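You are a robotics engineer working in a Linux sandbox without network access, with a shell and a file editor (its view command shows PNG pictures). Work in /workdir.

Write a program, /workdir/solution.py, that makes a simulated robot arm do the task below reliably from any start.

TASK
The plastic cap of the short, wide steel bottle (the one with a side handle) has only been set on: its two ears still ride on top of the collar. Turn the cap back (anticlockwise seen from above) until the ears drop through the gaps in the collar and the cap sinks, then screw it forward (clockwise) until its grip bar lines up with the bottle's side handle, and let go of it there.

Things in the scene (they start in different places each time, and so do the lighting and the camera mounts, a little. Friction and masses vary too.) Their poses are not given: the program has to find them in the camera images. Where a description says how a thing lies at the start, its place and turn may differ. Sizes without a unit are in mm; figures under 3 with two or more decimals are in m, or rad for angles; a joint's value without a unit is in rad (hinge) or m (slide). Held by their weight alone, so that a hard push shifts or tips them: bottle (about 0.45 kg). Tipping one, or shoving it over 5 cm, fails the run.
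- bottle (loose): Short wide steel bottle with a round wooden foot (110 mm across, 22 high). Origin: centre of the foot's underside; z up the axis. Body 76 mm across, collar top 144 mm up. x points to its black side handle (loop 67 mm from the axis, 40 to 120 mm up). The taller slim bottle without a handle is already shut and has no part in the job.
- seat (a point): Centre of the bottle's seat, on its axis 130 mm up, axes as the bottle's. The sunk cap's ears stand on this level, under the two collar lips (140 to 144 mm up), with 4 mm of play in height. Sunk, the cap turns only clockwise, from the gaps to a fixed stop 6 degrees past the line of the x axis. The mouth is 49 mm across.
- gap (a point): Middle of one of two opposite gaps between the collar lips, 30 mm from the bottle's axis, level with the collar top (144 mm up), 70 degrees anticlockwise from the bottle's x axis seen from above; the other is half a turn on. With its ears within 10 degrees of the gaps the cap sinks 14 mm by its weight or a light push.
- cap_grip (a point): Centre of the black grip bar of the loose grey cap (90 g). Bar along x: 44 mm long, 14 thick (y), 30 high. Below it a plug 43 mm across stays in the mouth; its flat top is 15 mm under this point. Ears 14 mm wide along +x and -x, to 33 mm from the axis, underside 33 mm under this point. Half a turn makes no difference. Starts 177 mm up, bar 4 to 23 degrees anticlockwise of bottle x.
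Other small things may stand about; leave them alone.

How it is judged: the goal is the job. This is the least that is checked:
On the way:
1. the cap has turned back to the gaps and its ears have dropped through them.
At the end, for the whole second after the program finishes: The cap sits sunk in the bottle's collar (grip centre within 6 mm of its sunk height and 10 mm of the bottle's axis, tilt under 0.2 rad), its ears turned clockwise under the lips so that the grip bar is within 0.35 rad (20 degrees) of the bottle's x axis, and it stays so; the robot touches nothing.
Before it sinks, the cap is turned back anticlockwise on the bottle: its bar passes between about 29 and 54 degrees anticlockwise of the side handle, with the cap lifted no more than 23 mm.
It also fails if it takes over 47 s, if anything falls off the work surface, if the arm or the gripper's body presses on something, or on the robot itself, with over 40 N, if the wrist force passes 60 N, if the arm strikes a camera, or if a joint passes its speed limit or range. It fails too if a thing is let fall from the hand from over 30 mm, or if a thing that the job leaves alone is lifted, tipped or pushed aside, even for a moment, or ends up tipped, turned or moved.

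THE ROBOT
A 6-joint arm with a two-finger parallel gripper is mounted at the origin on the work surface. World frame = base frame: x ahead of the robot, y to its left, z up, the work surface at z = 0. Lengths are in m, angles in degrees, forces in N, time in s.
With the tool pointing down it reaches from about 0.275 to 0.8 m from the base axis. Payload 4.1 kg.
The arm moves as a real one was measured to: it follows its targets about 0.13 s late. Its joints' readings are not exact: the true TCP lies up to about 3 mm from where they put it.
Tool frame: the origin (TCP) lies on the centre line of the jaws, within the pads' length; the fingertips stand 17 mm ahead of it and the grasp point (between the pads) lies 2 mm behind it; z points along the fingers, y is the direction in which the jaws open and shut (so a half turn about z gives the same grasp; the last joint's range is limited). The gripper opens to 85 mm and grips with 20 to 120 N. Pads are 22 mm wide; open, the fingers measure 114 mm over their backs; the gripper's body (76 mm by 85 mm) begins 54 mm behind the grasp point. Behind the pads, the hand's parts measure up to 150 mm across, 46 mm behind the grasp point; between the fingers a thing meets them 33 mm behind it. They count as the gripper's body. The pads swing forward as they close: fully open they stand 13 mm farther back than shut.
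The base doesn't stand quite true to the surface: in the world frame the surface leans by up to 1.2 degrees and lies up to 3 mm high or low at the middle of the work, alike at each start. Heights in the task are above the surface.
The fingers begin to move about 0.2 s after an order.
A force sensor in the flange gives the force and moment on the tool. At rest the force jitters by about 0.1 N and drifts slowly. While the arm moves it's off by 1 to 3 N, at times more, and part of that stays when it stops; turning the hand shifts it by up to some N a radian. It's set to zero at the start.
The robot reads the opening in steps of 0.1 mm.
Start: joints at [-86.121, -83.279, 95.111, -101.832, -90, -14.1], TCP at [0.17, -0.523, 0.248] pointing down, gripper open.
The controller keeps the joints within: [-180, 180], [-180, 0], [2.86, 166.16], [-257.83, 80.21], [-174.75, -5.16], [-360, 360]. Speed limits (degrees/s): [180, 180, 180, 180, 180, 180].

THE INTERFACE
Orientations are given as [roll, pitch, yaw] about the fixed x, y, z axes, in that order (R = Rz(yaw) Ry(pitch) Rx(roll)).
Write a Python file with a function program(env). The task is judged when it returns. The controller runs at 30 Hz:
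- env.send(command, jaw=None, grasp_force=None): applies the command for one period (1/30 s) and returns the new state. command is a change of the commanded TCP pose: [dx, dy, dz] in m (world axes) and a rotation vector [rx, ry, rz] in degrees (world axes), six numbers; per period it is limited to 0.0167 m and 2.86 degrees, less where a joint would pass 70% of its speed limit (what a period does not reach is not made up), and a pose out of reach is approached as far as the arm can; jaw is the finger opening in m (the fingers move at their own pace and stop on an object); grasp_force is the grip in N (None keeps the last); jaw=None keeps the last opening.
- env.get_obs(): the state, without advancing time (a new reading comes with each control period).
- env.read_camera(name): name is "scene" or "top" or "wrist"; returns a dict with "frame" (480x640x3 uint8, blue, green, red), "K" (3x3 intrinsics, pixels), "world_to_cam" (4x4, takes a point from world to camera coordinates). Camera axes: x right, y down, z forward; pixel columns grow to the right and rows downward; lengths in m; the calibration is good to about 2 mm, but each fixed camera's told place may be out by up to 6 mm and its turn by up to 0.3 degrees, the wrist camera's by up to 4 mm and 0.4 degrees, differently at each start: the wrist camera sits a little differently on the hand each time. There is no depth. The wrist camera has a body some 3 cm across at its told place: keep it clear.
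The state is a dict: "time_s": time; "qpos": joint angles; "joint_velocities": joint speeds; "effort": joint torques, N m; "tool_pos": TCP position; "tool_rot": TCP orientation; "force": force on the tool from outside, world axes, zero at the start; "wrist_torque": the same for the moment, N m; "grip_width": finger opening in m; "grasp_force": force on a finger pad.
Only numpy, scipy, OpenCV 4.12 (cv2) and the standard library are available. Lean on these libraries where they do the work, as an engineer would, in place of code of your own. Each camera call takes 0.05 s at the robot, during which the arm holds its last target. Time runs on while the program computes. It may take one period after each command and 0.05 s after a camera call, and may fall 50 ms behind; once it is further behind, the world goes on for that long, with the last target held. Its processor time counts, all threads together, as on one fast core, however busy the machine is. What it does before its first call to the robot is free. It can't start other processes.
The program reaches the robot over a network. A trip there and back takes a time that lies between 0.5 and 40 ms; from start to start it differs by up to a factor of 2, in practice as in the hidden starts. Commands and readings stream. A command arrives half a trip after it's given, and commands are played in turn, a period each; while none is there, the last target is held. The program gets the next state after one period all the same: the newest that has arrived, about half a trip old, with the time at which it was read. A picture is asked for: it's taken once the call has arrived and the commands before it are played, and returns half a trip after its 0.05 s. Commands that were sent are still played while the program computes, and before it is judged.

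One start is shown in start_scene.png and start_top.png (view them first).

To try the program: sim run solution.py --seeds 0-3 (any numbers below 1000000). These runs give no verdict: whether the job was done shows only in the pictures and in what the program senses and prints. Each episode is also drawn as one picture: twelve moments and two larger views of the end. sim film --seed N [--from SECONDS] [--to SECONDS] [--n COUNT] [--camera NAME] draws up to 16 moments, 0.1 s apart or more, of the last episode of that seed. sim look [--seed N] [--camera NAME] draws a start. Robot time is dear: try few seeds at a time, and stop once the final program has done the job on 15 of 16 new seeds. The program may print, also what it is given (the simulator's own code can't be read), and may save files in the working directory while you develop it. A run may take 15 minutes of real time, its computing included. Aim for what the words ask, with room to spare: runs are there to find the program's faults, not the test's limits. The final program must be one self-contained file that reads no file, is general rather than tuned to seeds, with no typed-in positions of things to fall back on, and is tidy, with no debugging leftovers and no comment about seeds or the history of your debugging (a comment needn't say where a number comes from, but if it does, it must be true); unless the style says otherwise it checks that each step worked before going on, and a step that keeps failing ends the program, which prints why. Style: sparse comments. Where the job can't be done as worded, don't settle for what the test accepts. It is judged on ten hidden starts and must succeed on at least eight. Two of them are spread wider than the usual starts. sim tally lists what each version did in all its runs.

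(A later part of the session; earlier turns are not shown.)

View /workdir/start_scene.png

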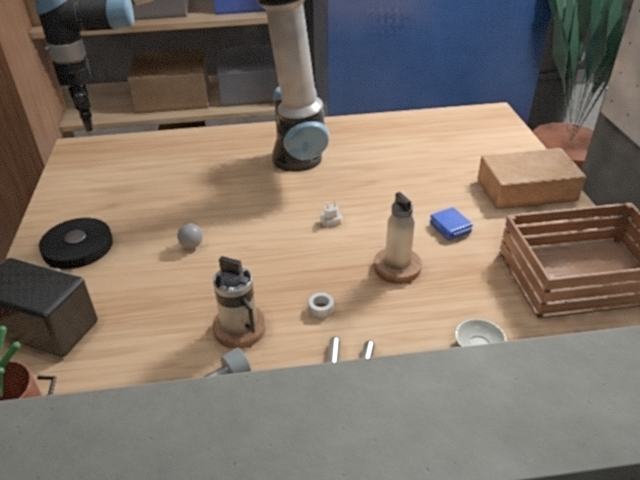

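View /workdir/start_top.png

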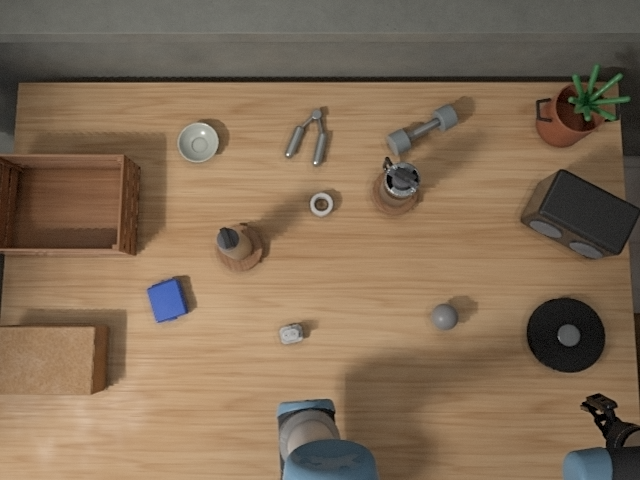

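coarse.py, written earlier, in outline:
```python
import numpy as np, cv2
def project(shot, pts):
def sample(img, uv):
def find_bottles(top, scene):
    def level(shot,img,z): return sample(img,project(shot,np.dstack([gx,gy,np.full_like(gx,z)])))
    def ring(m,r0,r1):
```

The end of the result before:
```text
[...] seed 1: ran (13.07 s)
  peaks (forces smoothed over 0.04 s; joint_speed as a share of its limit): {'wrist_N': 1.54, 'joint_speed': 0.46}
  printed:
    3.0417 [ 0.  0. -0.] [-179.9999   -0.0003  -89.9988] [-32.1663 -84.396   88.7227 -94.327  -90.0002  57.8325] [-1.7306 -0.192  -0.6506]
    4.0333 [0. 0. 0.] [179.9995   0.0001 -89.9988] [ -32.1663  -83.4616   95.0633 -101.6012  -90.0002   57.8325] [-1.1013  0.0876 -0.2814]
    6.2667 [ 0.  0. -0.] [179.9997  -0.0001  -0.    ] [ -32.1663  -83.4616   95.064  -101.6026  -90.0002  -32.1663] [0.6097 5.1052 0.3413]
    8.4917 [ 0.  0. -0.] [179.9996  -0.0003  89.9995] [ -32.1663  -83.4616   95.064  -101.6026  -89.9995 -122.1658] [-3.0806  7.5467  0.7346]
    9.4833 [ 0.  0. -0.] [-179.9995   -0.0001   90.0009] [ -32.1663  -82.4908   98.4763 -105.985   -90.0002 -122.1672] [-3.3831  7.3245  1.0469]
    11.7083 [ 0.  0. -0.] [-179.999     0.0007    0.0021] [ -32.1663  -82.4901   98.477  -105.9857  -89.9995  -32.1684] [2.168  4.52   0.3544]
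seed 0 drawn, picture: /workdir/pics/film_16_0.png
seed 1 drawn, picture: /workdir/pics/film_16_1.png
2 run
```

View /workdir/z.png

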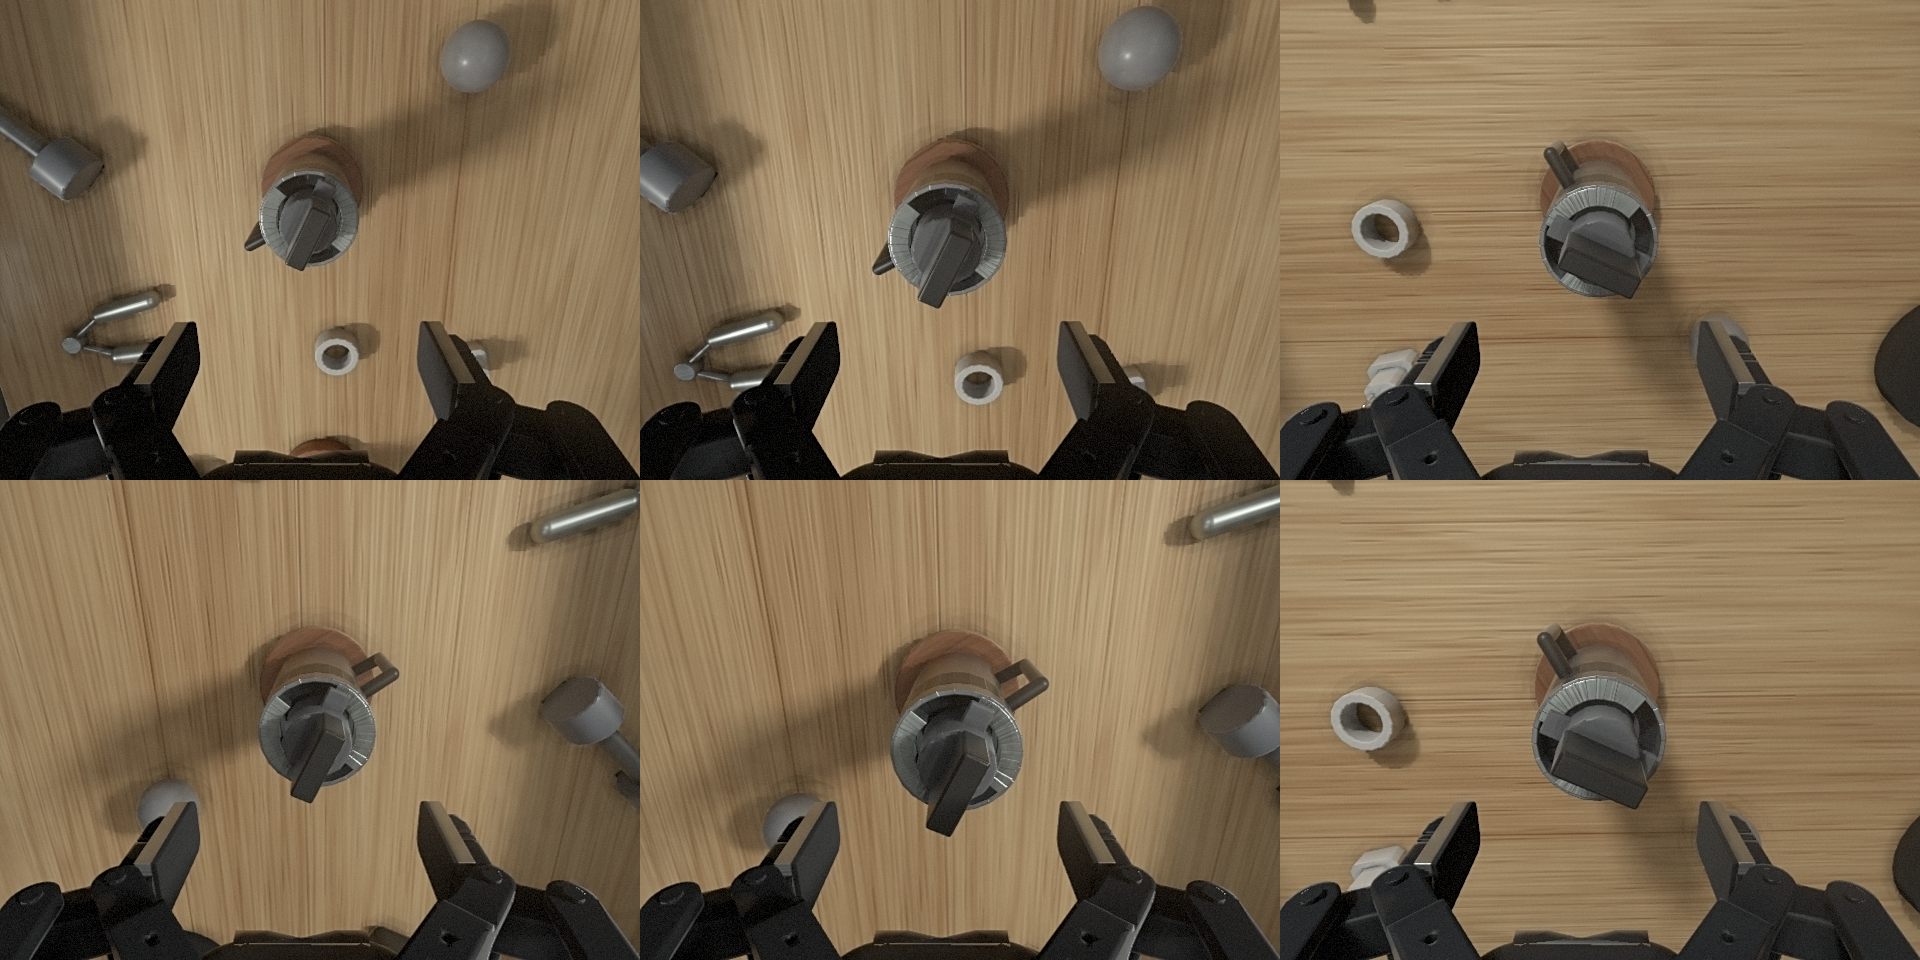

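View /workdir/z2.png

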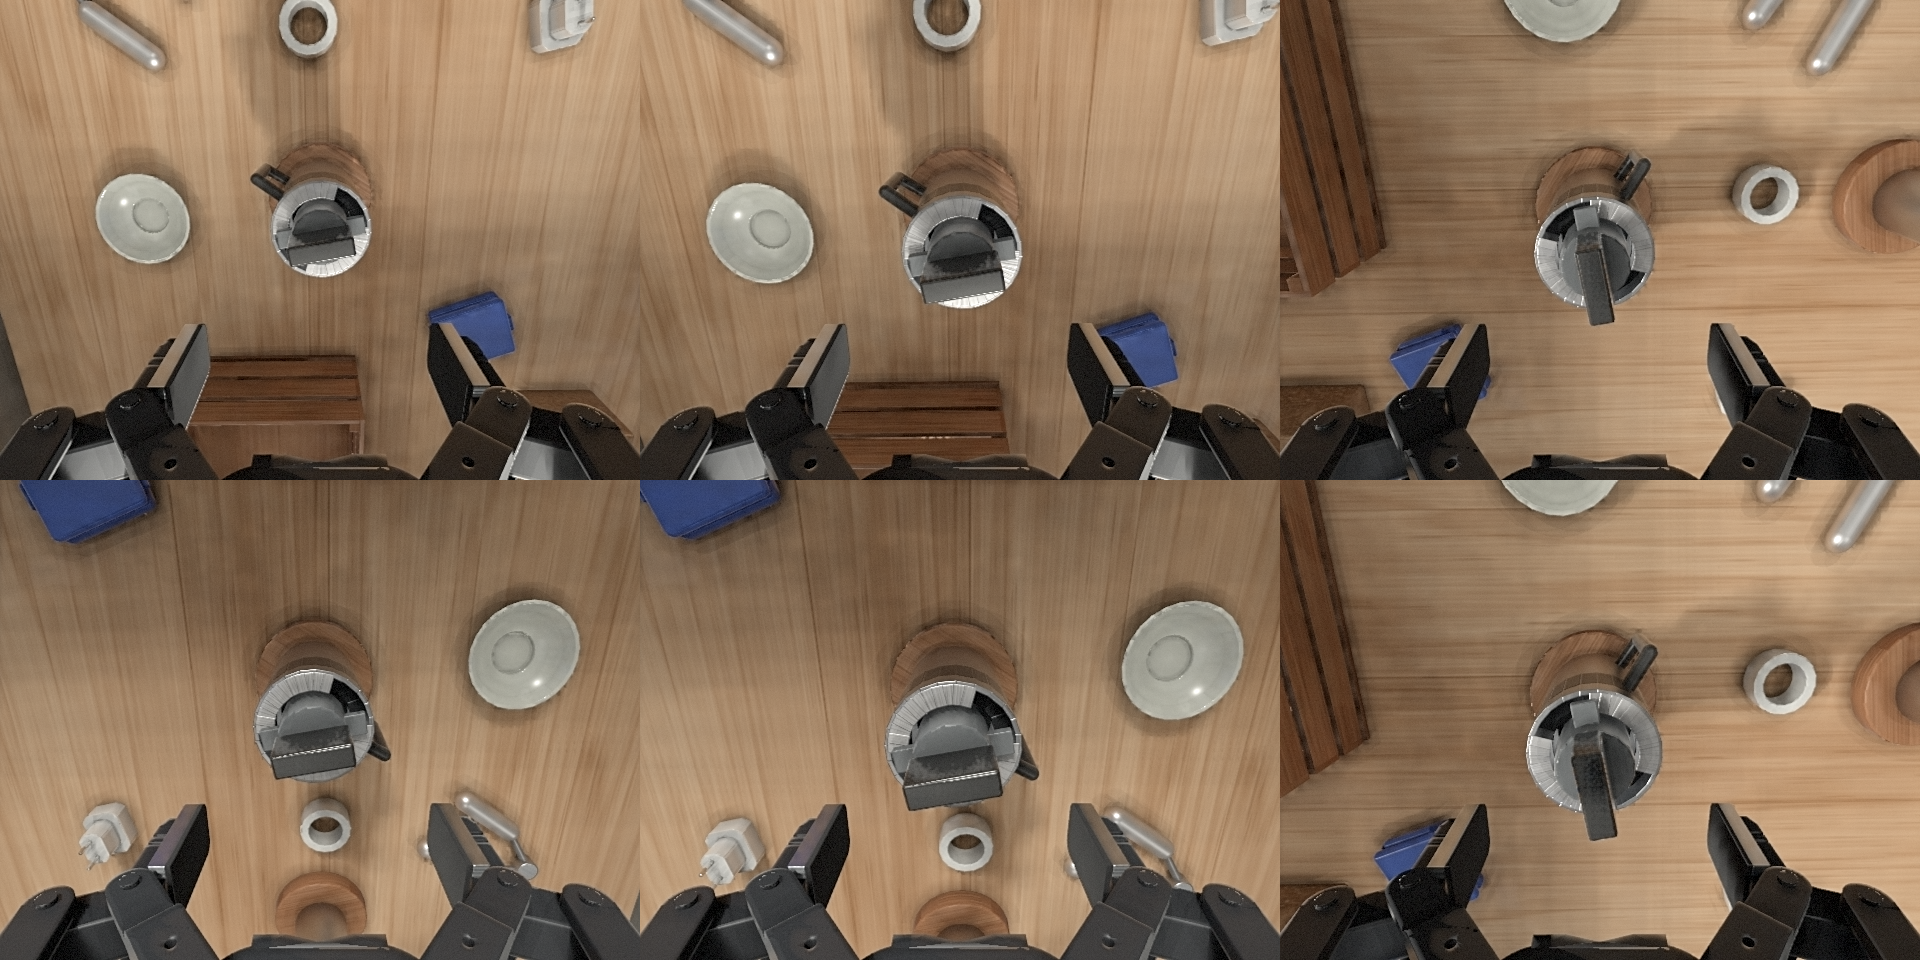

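```bash
cd /workdir; cat > rect.py <<'E'
import cv2,numpy as np,pickle,glob
from coarse import *
D=[pickle.load(open(f,'rb')) for f in sorted(glob.glob('data/w_*'))]
rows=[]
for d in D:
  x,y=d['xy']
  for z,vs in ((.144,(2,5)),(.192,(5,)),(.12,(5,))):
    for k in vs:
      v=d['views'][k]
      u=np.arange(-240,240)/3000
      gx,gy=np.meshgrid(x-u,y-u,indexing='ij')
      im=sample(v['frame'],project(v,np.dstack([gx,gy,gx*0+z])))
      rows.append(cv2.convertScaleAbs(im,alpha=1.5))
cv2.imwrite('z.png',np.vstack([np.hstack(rows[:4]),np.hstack(rows[4:])]))
E
python3 rect.py
```

View /workdir/z.png

View /workdir/pics/film_16_0.png

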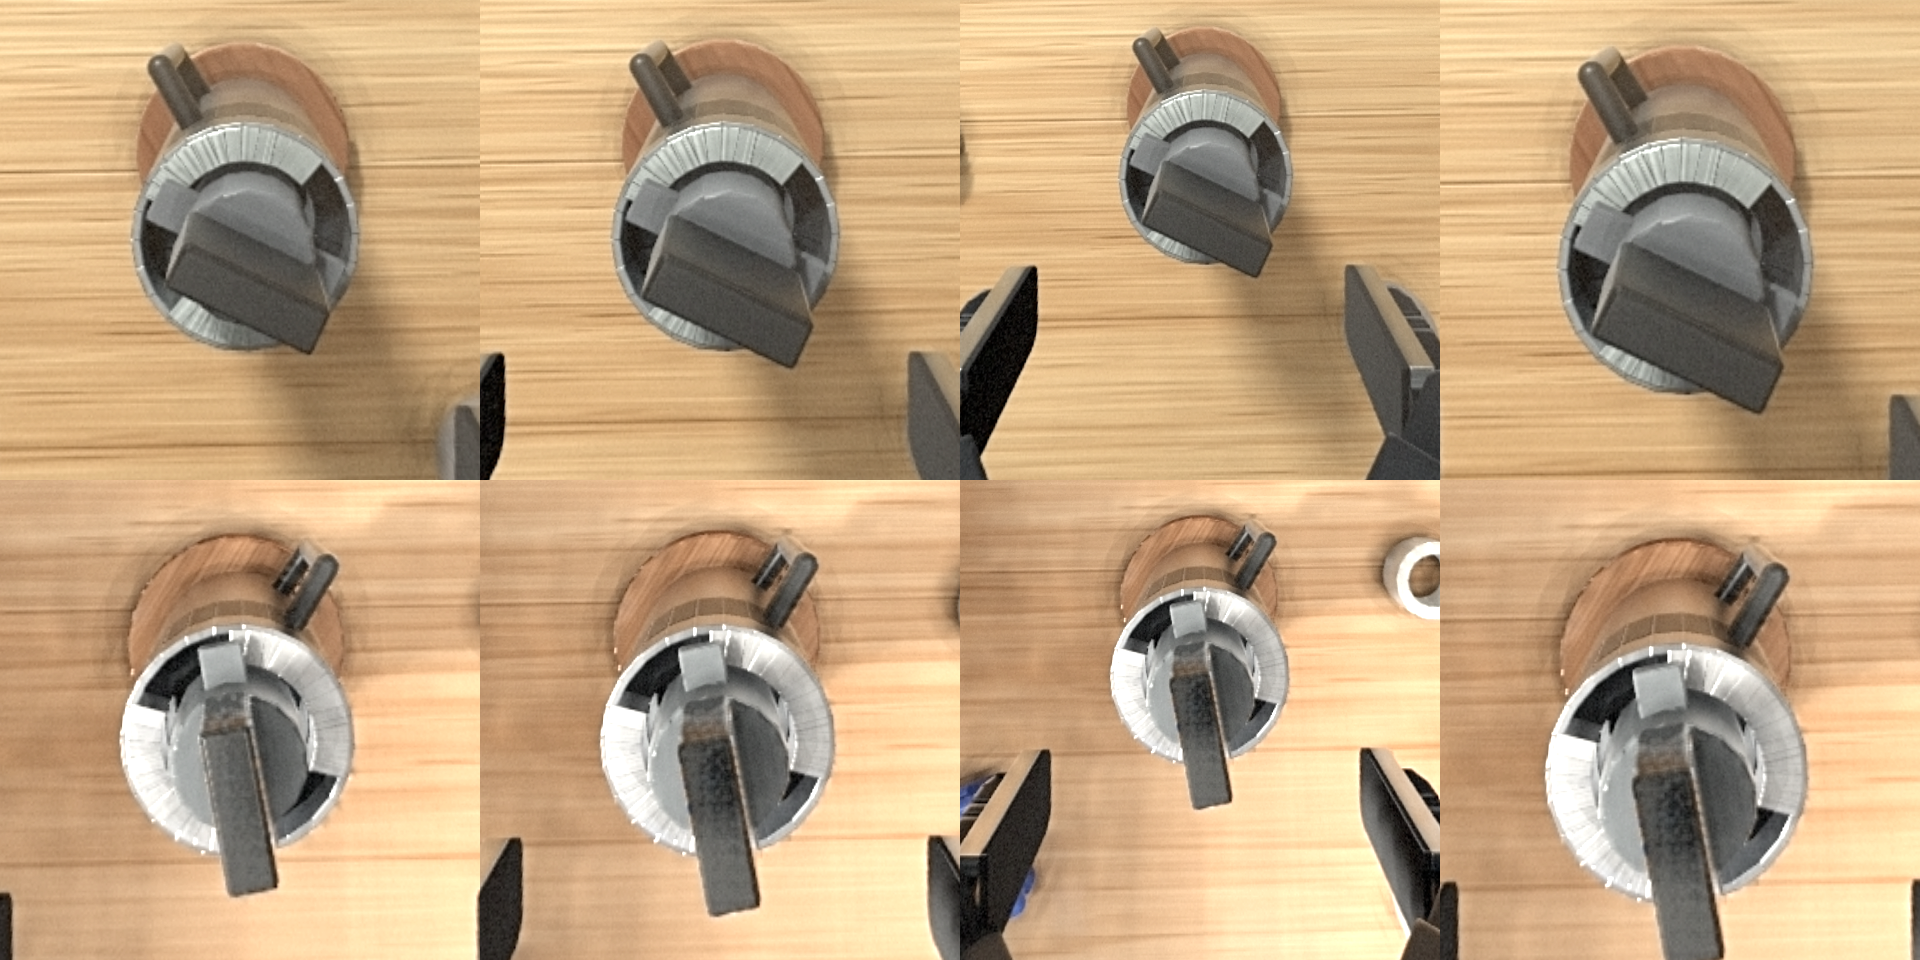

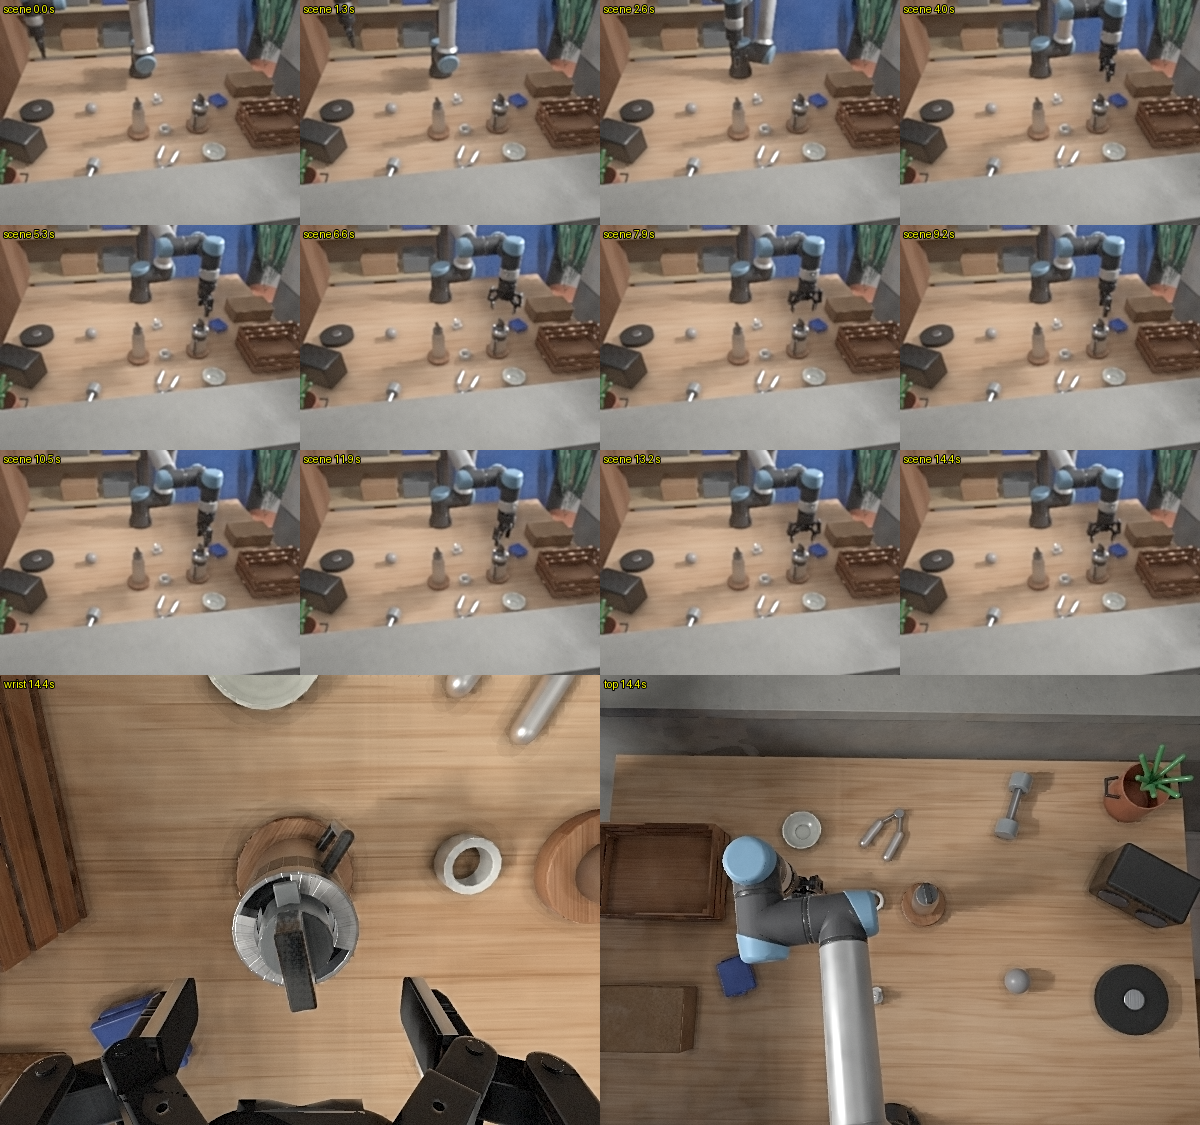

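```bash
cd /workdir; cat > solution.py <<'E'
"""Turn the bottle's bayonet cap back to the gaps, sink it, and turn it shut."""
import cv2
import numpy as np
from scipy.optimize import least_squares
from scipy.spatial.transform import Rotation

cv2.setNumThreads(1)

RATE = 30
TIME_LIMIT = 47.0

# Bottle and cap, in m and degrees. Heights after COLLAR_Z are relative to the collar top.
COLLAR_Z = 0.144
COLLAR_R = 0.038
HANDLE_TOP = -0.024
BAR_TOP = 0.048
BAR_LENGTH = 0.044
BAR_THICKNESS = 0.014
SINK = 0.014
EAR_PLAY = 0.004
GAP_ANGLE = 70.0

TRAVEL_Z = 0.31
LOOK_HEIGHT = 0.095
GRASP_HEIGHT = 0.043
HOVER_LIFT = 0.0015
JAW_OPEN = 0.05
GRIP_FORCE = 30.0
TOUCH_FORCE = 4.0


class Failure(Exception):
    pass


def wrap(angle, period=360.0):
    return (angle + period / 2) % period - period / 2


def heading(angle):
    a = np.radians(angle)
    return np.stack([np.cos(a), np.sin(a), np.zeros_like(a)], axis=-1)


def up(height):
    return np.array([0.0, 0.0, height])


# ---------------------------------------------------------------- vision

class View:
    """One picture with its calibration; for the wrist camera also the hand's axes."""

    def __init__(self, shot, hand=np.eye(3)):
        self.image = cv2.GaussianBlur(shot["frame"].astype(np.float32), (0, 0), 0.8)
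        self.warmth = self.image[..., 2] - self.image[..., 0]
        self.brightness = self.image.mean(axis=2)
        self.K = np.asarray(shot["K"])
        pose = np.linalg.inv(shot["world_to_cam"])
        self.axes, self.told_place = pose[:3, :3], pose[:3, 3]
        self.hand = hand
        self.mount_error = np.zeros(2)

    @property
    def place(self):
        return self.told_place + self.hand[:, :2] @ self.mount_error

    def pixels(self, points):
        p = (points - self.place) @ (self.axes @ self.K.T)
        return p[..., :2] / p[..., 2:]

    def sample(self, image, points):
        """Values of the image at a two-dimensional array of world points."""
        return cv2.remap(image, self.pixels(points).astype(np.float32), None,
                         cv2.INTER_LINEAR, borderMode=cv2.BORDER_REPLICATE)

    def rays(self, points):
        return points - self.place

    def hit(self, rays, z):
        return self.place + rays * ((z - self.place[2]) / rays[:, 2:])


def level_grid(centre, half_x, half_y, cell):
    x, y = np.meshgrid(np.arange(-half_x, half_x + cell / 2, cell),
                       np.arange(-half_y, half_y + cell / 2, cell), indexing="ij")
    return np.dstack([x, y, np.zeros_like(x)]) + centre


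def ring_mean(grid_image, cell, inner, outer):
    n = int(outer / cell) + 1
    r = np.hypot(*np.mgrid[-n:n + 1, -n:n + 1]) * cell
    kernel = ((r >= inner) & (r <= outer)).astype(np.float32)
    return cv2.filter2D(grid_image, -1, kernel / kernel.sum())


def grey_and_dark(view, surface):
    """How grey and how dark each pixel is, 0 to 1, compared with the wooden surface."""
    tint = view.warmth / (view.brightness + 10)
    grey = 1.5 - 1.5 * tint / np.median(view.sample(tint, surface))
    dark = 1.6 - 1.6 * view.brightness / np.median(view.sample(view.brightness, surface))
    return np.clip(grey, 0, 1), np.clip(dark, 0, 1)


def bottle_candidates(top, scene, count=3):
    """Places, best first, where both fixed cameras see a grey collar with a dark cap."""
    cell = 0.003
    surface = level_grid(np.array([0.5, 0.0, 0.0]), 0.35, 0.65, cell)
    collar = surface + up(COLLAR_Z)
    grey, dark = (top.sample(cue, collar) for cue in grey_and_dark(top, surface))
    disc = ring_mean(grey, cell, 0.024, 0.036) - ring_mean(grey, cell, 0.043, 0.055)
    score = np.clip(disc, 0, 1) ** 2 * np.clip(ring_mean(dark, cell, 0, 0.03), 0, 0.45)
    grey, dark = grey_and_dark(scene, surface)
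    side = (ring_mean(scene.sample(grey, collar), cell, 0, 0.034)
            * ring_mean(scene.sample(dark, collar + up(0.026)), cell, 0, 0.015))
    score *= np.sqrt(np.clip(side, 0.05, 1))
    reach = np.hypot(surface[..., 0], surface[..., 1])
    score[(reach < 0.275) | (reach > 0.8)] = 0
    places = []
    for _ in range(count):
        places.append(collar[np.unravel_index(score.argmax(), score.shape)])
        score[np.linalg.norm(collar - places[-1], axis=2) < 0.06] = 0
    return places


def spot_collar(view, guess):
    """Centre of the grey disc nearest the collar's size, on the level of the guess."""
    cell = 0.001
    grid = level_grid(guess, 0.09, 0.09, cell)
    grey = view.sample(grey_and_dark(view, level_grid(guess, 0.12, 0.12, 0.005))[0], grid)
    score = ring_mean(grey, cell, 0.030, 0.036) - ring_mean(grey, cell, 0.040, 0.046)
    score[np.linalg.norm(grid - guess, axis=2) > 0.04] = -1
    return grid[np.unravel_index(score.argmax(), score.shape)]


def rim_rays(view, centre, span):
    """Rays to the points near the expected rim where steel gives way to wood colours."""
    step = 0.0002
    radii = COLLAR_R + np.arange(-span, span, step)
    spokes = heading(np.arange(0.0, 360.0, 3.0))
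    profiles = view.sample(view.warmth, centre + spokes[:, None] * radii[:, None])
    slope = np.gradient(cv2.GaussianBlur(profiles, (0, 0), 2.0, sigmaY=0.5), axis=1)
    best = slope.argmax(axis=1)
    clear = (best > 0) & (best < len(radii) - 1) & (slope.max(axis=1) > 1.0)
    return view.rays(centre + spokes[clear] * radii[best[clear], None])


def fit_collar(views, guess):
    """Centre of the collar top. Views from around the hand's axis also fix the camera mount."""
    def set_mount(error):
        for view in views:
            view.mount_error = error

    def misfit(p):
        set_mount(p[3:])
        radii = [np.linalg.norm(view.hit(r, p[2]) - p[:3], axis=1) for view, r in zip(views, rays)]
        return np.concatenate(radii) - COLLAR_R

    p = np.r_[guess, views[0].mount_error]
    set_mount(p[3:])
    centres = [spot_collar(view, guess) for view in views]
    for span in (0.005, 0.003):
        rays = [rim_rays(view, centre, span) for view, centre in zip(views, centres)]
        if min(map(len, rays)) < 30:
            raise Failure("no collar rim in the wrist picture")
        p = least_squares(misfit, p, loss="soft_l1", f_scale=0.0003, x_scale=0.001).x
        p = least_squares(misfit, p, loss="cauchy", f_scale=0.0003, x_scale=0.001).x
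        agreement = np.sum(np.abs(misfit(p)) < 0.0008) / (120 * len(views))
        centres = [p[:3]] * len(views)
    print("collar", p, agreement)
    if agreement < 0.45 or abs(p[2] - COLLAR_Z) > 0.02:
        raise Failure("what the wrist camera sees does not fit the collar")
    return p[:3]


def find_handle(views, collar):
    """Direction of the side handle: a dark spoke with wood on both sides of it."""
    angles = np.arange(-180.0, 180.0, 0.5)
    spokes = collar + up(HANDLE_TOP) + heading(angles)[:, None] * np.linspace(0.046, 0.064, 10)[:, None]
    across = heading(angles + 90)[:, None]
    score = np.zeros(len(angles))
    for view in views:
        woodness = np.log(np.maximum(view.image[..., 2] + view.warmth, 0) + 20)

        def strip(*offsets):
            return np.mean([view.sample(woodness, spokes + d * across) for d in offsets], axis=0)

        sides = (strip(-0.008, -0.0065) + strip(0.0065, 0.008)) / 2
        score += np.mean(sides - strip(-0.003, -0.001, 0.001, 0.003), axis=1) / len(views)
    best = angles[score.argmax()]
    rival = score[np.abs(wrap(angles - best)) > 20].max()
    print("handle", best, score.max(), rival)
    if score.max() < max(0.15, 1.4 * rival):
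        raise Failure("no side handle seen on the bottle")
    return best


def find_bar(views, collar, top):
    """Centre and direction of the bar's top face, were it `top` above the collar, and the fit."""
    cell = 0.0005
    grid = level_grid(collar + up(top), 0.032, 0.032, cell)
    slopes = []
    for view in views:
        flat = view.sample(np.log(view.image[..., 2] + 20), grid)
        slopes.append((cv2.Sobel(flat, -1, 0, 1) / 8, cv2.Sobel(flat, -1, 1, 0) / 8))
    middle = grid.shape[0] // 2
    shifts = np.mgrid[-9:10, -9:10].reshape(2, -1).T
    long_side = np.linspace(-0.9, 0.9, 20)
    short_side = np.linspace(-0.7, 0.7, 7)
    best = (-np.inf, None, None)
    for angle in np.arange(-90.0, 90.0, 2.0):
        along, across = heading(angle)[:2], heading(angle + 90)[:2]
        half_length, half_thickness = along * BAR_LENGTH / 2, across * BAR_THICKNESS / 2
        score = np.zeros(len(shifts))
        for normal, middle_of_side, run in ((across, half_thickness, np.outer(long_side, half_length)),
                                            (along, half_length, np.outer(short_side, half_thickness))):
            edge = np.mean([np.minimum(np.abs(gx * normal[0] + gy * normal[1]), 0.08) ** 0.5
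                            for gx, gy in slopes], axis=0).astype(np.float32)
            outline = np.vstack([run + middle_of_side, run - middle_of_side]) / cell
            at = (middle + shifts[:, None] + outline).astype(np.float32)
            score += cv2.remap(edge, at[..., 1], at[..., 0], cv2.INTER_LINEAR).sum(axis=1)
        score /= 2 * (len(long_side) + len(short_side)) * 0.08 ** 0.5
        if score.max() > best[0]:
            best = (score.max(), grid[tuple(middle + shifts[score.argmax()])], angle)
    return best
E
cat > off.py <<'E'
import pickle,glob,time,numpy as np,cv2
from solution import *
np.set_printoptions(precision=4,suppress=True,linewidth=200)
for f in sorted(glob.glob('data/s_*')):
    d=pickle.load(open(f,'rb')); print(bottle_candidates(View(d['top']),View(d['scene']))[0])
for f in sorted(glob.glob('data/w_*')):
    d=pickle.load(open(f,'rb'))
    for idx in ((1,2,3),(0,4,5),(4,5)):
        V=[View(s,Rotation.from_euler('xyz',s['obs']['tool_rot'],degrees=True).as_matrix()) for s in [d['views'][i] for i in idx]]
        t=time.time(); c=fit_collar(V,np.r_[d['xy'],.144]); t1=time.time(); h=find_handle(V,c); t2=time.time()
        for top in (.034,.044,.046,.048,.050,.052):
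            s,p,a=find_bar(V,c,top); print('  ',top,round(s,3),(p-c)*1000,a,wrap(a-h,180))
        print(t1-t,t2-t1,(time.time()-t2)/6)
E
python3 off.py
```

```text
[ 0.522 -0.17   0.144]
[0.555 0.217 0.144]
[0.519 0.151 0.144]
[ 0.444 -0.11   0.144]
[ 0.561 -0.218  0.144]
[0.633 0.148 0.144]
[ 0.459 -0.017  0.144]
[0.489 0.226 0.144]
[0.573 0.301 0.144]
[0.48  0.013 0.144]
[0.507 0.058 0.144]
[0.417 0.25  0.144]
collar [ 0.5252 -0.1742  0.1444  0.0017  0.0024] 0.8972222222222223
handle 31.0 0.3338201195001602 0.11916684941388667
   0.034 0.543 [-2.   4.5 34. ] 62.0 31.0
   0.044 0.758 [-0.5 -0.5 44. ] 66.0 35.0
   0.046 0.875 [ 0.  -0.5 46. ] 64.0 33.0
   0.048 0.799 [ 0.5  0.  48. ] 66.0 35.0
   0.05 0.717 [ 1.5  0.  50. ] 64.0 33.0
   0.052 0.647 [ 2.  1. 52.] 62.0 31.0
0.12258458137512207 0.027854442596435547 0.19503255685170492
collar [ 0.5252 -0.1741  0.1443  0.0017  0.0025] 0.8833333333333333
handle 31.0 0.33907992392778397 0.13290681783109903
   0.034 0.571 [ 1.   4.5 34. ] 64.0 33.0
   0.044 0.761 [-0.5 -0.5 44. ] 66.0 35.0
   0.046 0.868 [ 0.  -0.5 46. ] 64.0 33.0
   0.048 0.771 [ 0.5  0.5 48. ] 64.0 33.0
   0.05 0.71 [ 2.5  0.5 50. ] 66.0 35.0
   0.052 0.645 [ 1.5  2.  52. ] 64.0 33.0
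0.10831737518310547 0.023296117782592773 0.19617895285288492
collar [ 0.5251 -0.1741  0.1441  0.0017  0.0024] 0.8791666666666667
handle 33.5 0.360076442360878 0.18224914651364088
   0.034 0.652 [ 4.5 -2.  34. ] 64.0 30.5
   0.044 0.784 [-1. -1. 44.] 66.0 32.5
   0.046 0.904 [ 0.  -0.5 46. ] 64.0 30.5
   0.048 0.819 [ 0.5  0.  48. ] 66.0 32.5
   0.05 0.778 [ 2.   0.5 50. ] 64.0 30.5
   0.052 0.685 [ 0.5  2.5 52. ] 64.0 30.5
0.0889887809753418 0.016864299774169922 0.17189582188924155
collar [ 0.5525  0.219   0.1498  0.002  -0.0011] 0.9083333333333333
handle -32.5 0.4634087532758713 0.14952869713306427
   0.034 0.675 [-1.   4.5 34. ] 12.0 44.5
   0.044 0.867 [ 0.  -1.5 44. ] 8.0 40.5
   0.046 0.922 [ 0. -1. 46.] 10.0 42.5
   0.048 0.835 [ 1. -2. 48.] 8.0 40.5
   0.05 0.799 [ 2.  -1.5 50. ] 10.0 42.5
   0.052 0.705 [ 2.5 -0.5 52. ] 10.0 42.5
0.11408257484436035 0.026979923248291016 0.2066328525543213
collar [ 0.5527  0.219   0.1497  0.0021 -0.0011] 0.8972222222222223
handle -32.0 0.4902014881372452 0.1569482535123825
   0.034 0.677 [-1.   4.5 34. ] 14.0 46.0
   0.044 0.861 [-0.5 -1.5 44. ] 10.0 42.0
   0.046 0.889 [ 0. -1. 46.] 12.0 44.0
   0.048 0.817 [ 1.  -1.5 48. ] 10.0 42.0
   0.05 0.752 [ 2. -1. 50.] 10.0 42.0
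   0.052 0.683 [ 2.5 -2.  52. ] 10.0 42.0
0.12114644050598145 0.023514747619628906 0.22088682651519775
collar [ 0.5525  0.219   0.1493  0.0021 -0.0012] 0.8541666666666666
handle -31.0 0.5326219797134399 0.22509083757176995
   0.034 0.663 [-1.5  0.  34. ] 12.0 43.0
   0.044 0.886 [-0.5 -2.  44. ] 10.0 41.0
   0.046 0.964 [ 0. -1. 46.] 12.0 43.0
   0.048 0.845 [ 1. -1. 48.] 8.0 39.0
   0.05 0.76 [ 2. -1. 50.] 10.0 41.0
   0.052 0.643 [ 3.  -1.5 52. ] 10.0 41.0
0.0868675708770752 0.017072200775146484 0.16927127043406168
```

```bash
cd /workdir; cat > off2.py <<'E'
import pickle,glob,time,numpy as np,cv2,solution,io,contextlib
from solution import *
np.set_printoptions(precision=4,suppress=True,linewidth=200)
rows=[]
for f in sorted(glob.glob('data/w_*')):
    d=pickle.load(open(f,'rb'))
    V=[View(s,Rotation.from_euler('xyz',s['obs']['tool_rot'],degrees=True).as_matrix()) for s in d['views']]
    c=fit_collar(V,np.r_[d['xy'],.144])
    for z in (-.018,-.021,-.024,-.027,-.030,-.033):
        solution.HANDLE_TOP=z; o=[]
        for v in [[v] for v in V]+[V[1:4]]:
            try:
                with contextlib.redirect_stdout(io.StringIO()): o.append(find_handle(v,c))
            except Failure: o.append(None)
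        print(z,o)
    row=[]
    for z in (0,-.024,.006,.046):
        g=level_grid(c+up(z),.08,.08,1/3000)[::-1,::-1]
        im=np.mean([v.sample(v.image,g) for v in V[1:]],axis=0)*1.4
        im=np.clip(im,0,255).astype(np.uint8).copy(); cv2.circle(im,(240,240),114,(0,255,0),1); row.append(im)
    rows.append(np.hstack(row))
cv2.imwrite('z.png',np.vstack(rows))
E
python3 off2.py
```

View /workdir/z.png

```text
collar [ 0.5252 -0.1741  0.1443  0.0017  0.0024] 0.8875
-0.018 [np.float64(28.0), np.float64(27.5), np.float64(29.5), np.float64(36.0), None, np.float64(29.0), np.float64(29.0)]
-0.021 [np.float64(29.0), np.float64(28.5), np.float64(30.0), np.float64(35.0), None, np.float64(29.5), np.float64(29.5)]
-0.024 [np.float64(29.5), np.float64(29.5), np.float64(30.5), np.float64(34.0), np.float64(34.5), np.float64(30.5), np.float64(31.0)]
-0.027 [np.float64(30.0), np.float64(30.0), np.float64(31.0), np.float64(33.0), np.float64(33.5), np.float64(31.0), np.float64(31.5)]
-0.03 [np.float64(31.0), np.float64(31.0), np.float64(31.5), np.float64(32.0), np.float64(32.5), np.float64(31.5), np.float64(31.5)]
-0.033 [np.float64(31.5), np.float64(31.5), np.float64(32.0), np.float64(31.5), np.float64(31.5), np.float64(32.0), np.float64(31.5)]
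collar [ 0.5526  0.219   0.1497  0.002  -0.0011] 0.9055555555555556
-0.018 [np.float64(-35.5), np.float64(-36.5), None, np.float64(-27.5), np.float64(-27.0), None, np.float64(-30.5)]
-0.021 [np.float64(-34.5), np.float64(-35.5), None, np.float64(-29.0), np.float64(-28.0), None, np.float64(-32.5)]
-0.024 [np.float64(-34.0), np.float64(-35.0), None, np.float64(-30.0), np.float64(-29.0), None, np.float64(-32.5)]
-0.027 [np.float64(-33.0), np.float64(-34.0), None, np.float64(-31.0), np.float64(-30.5), None, np.float64(-32.5)]
-0.03 [np.float64(-32.5), np.float64(-33.0), None, np.float64(-31.5), np.float64(-31.5), np.float64(-33.0), np.float64(-32.5)]
-0.033 [np.float64(-31.5), np.float64(-32.0), None, np.float64(-32.5), np.float64(-32.5), np.float64(-33.5), np.float64(-33.0)]
```

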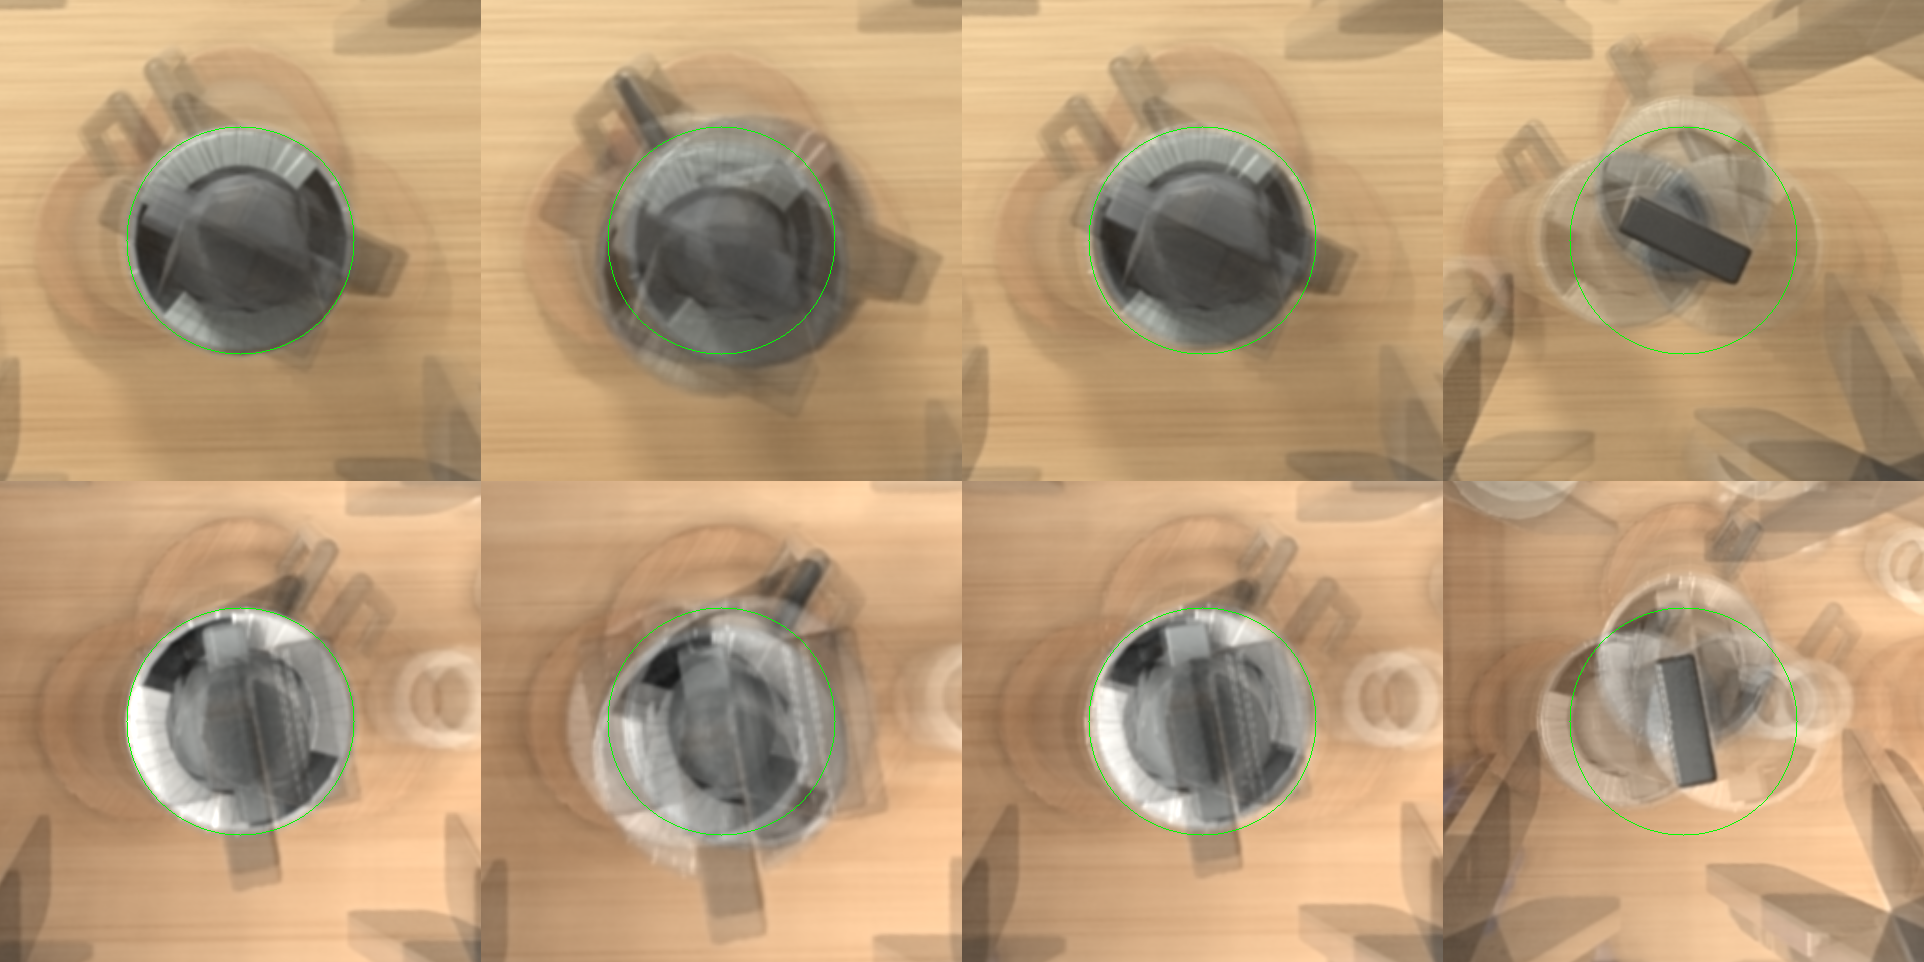

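```bash
cd /workdir; cat > off3.py <<'E'
import pickle,glob,numpy as np,cv2
from solution import *
T=[]
for f in sorted(glob.glob('data/s_*')):
    d=pickle.load(open(f,'rb')); v=View(d['top']); c=bottle_candidates(v,View(d['scene']))[0]
    g=level_grid(c,.08,.08,1/2500)[::-1,::-1]
    im=cv2.remap(d['top']['frame'],v.pixels(g).astype(np.float32),None,cv2.INTER_CUBIC)
    T.append(cv2.convertScaleAbs(im,alpha=1.6))
cv2.imwrite('z.png',np.vstack([np.hstack(T[i:i+4]) for i in (0,4,8)]))
E
python3 off3.py
```

View /workdir/z.png

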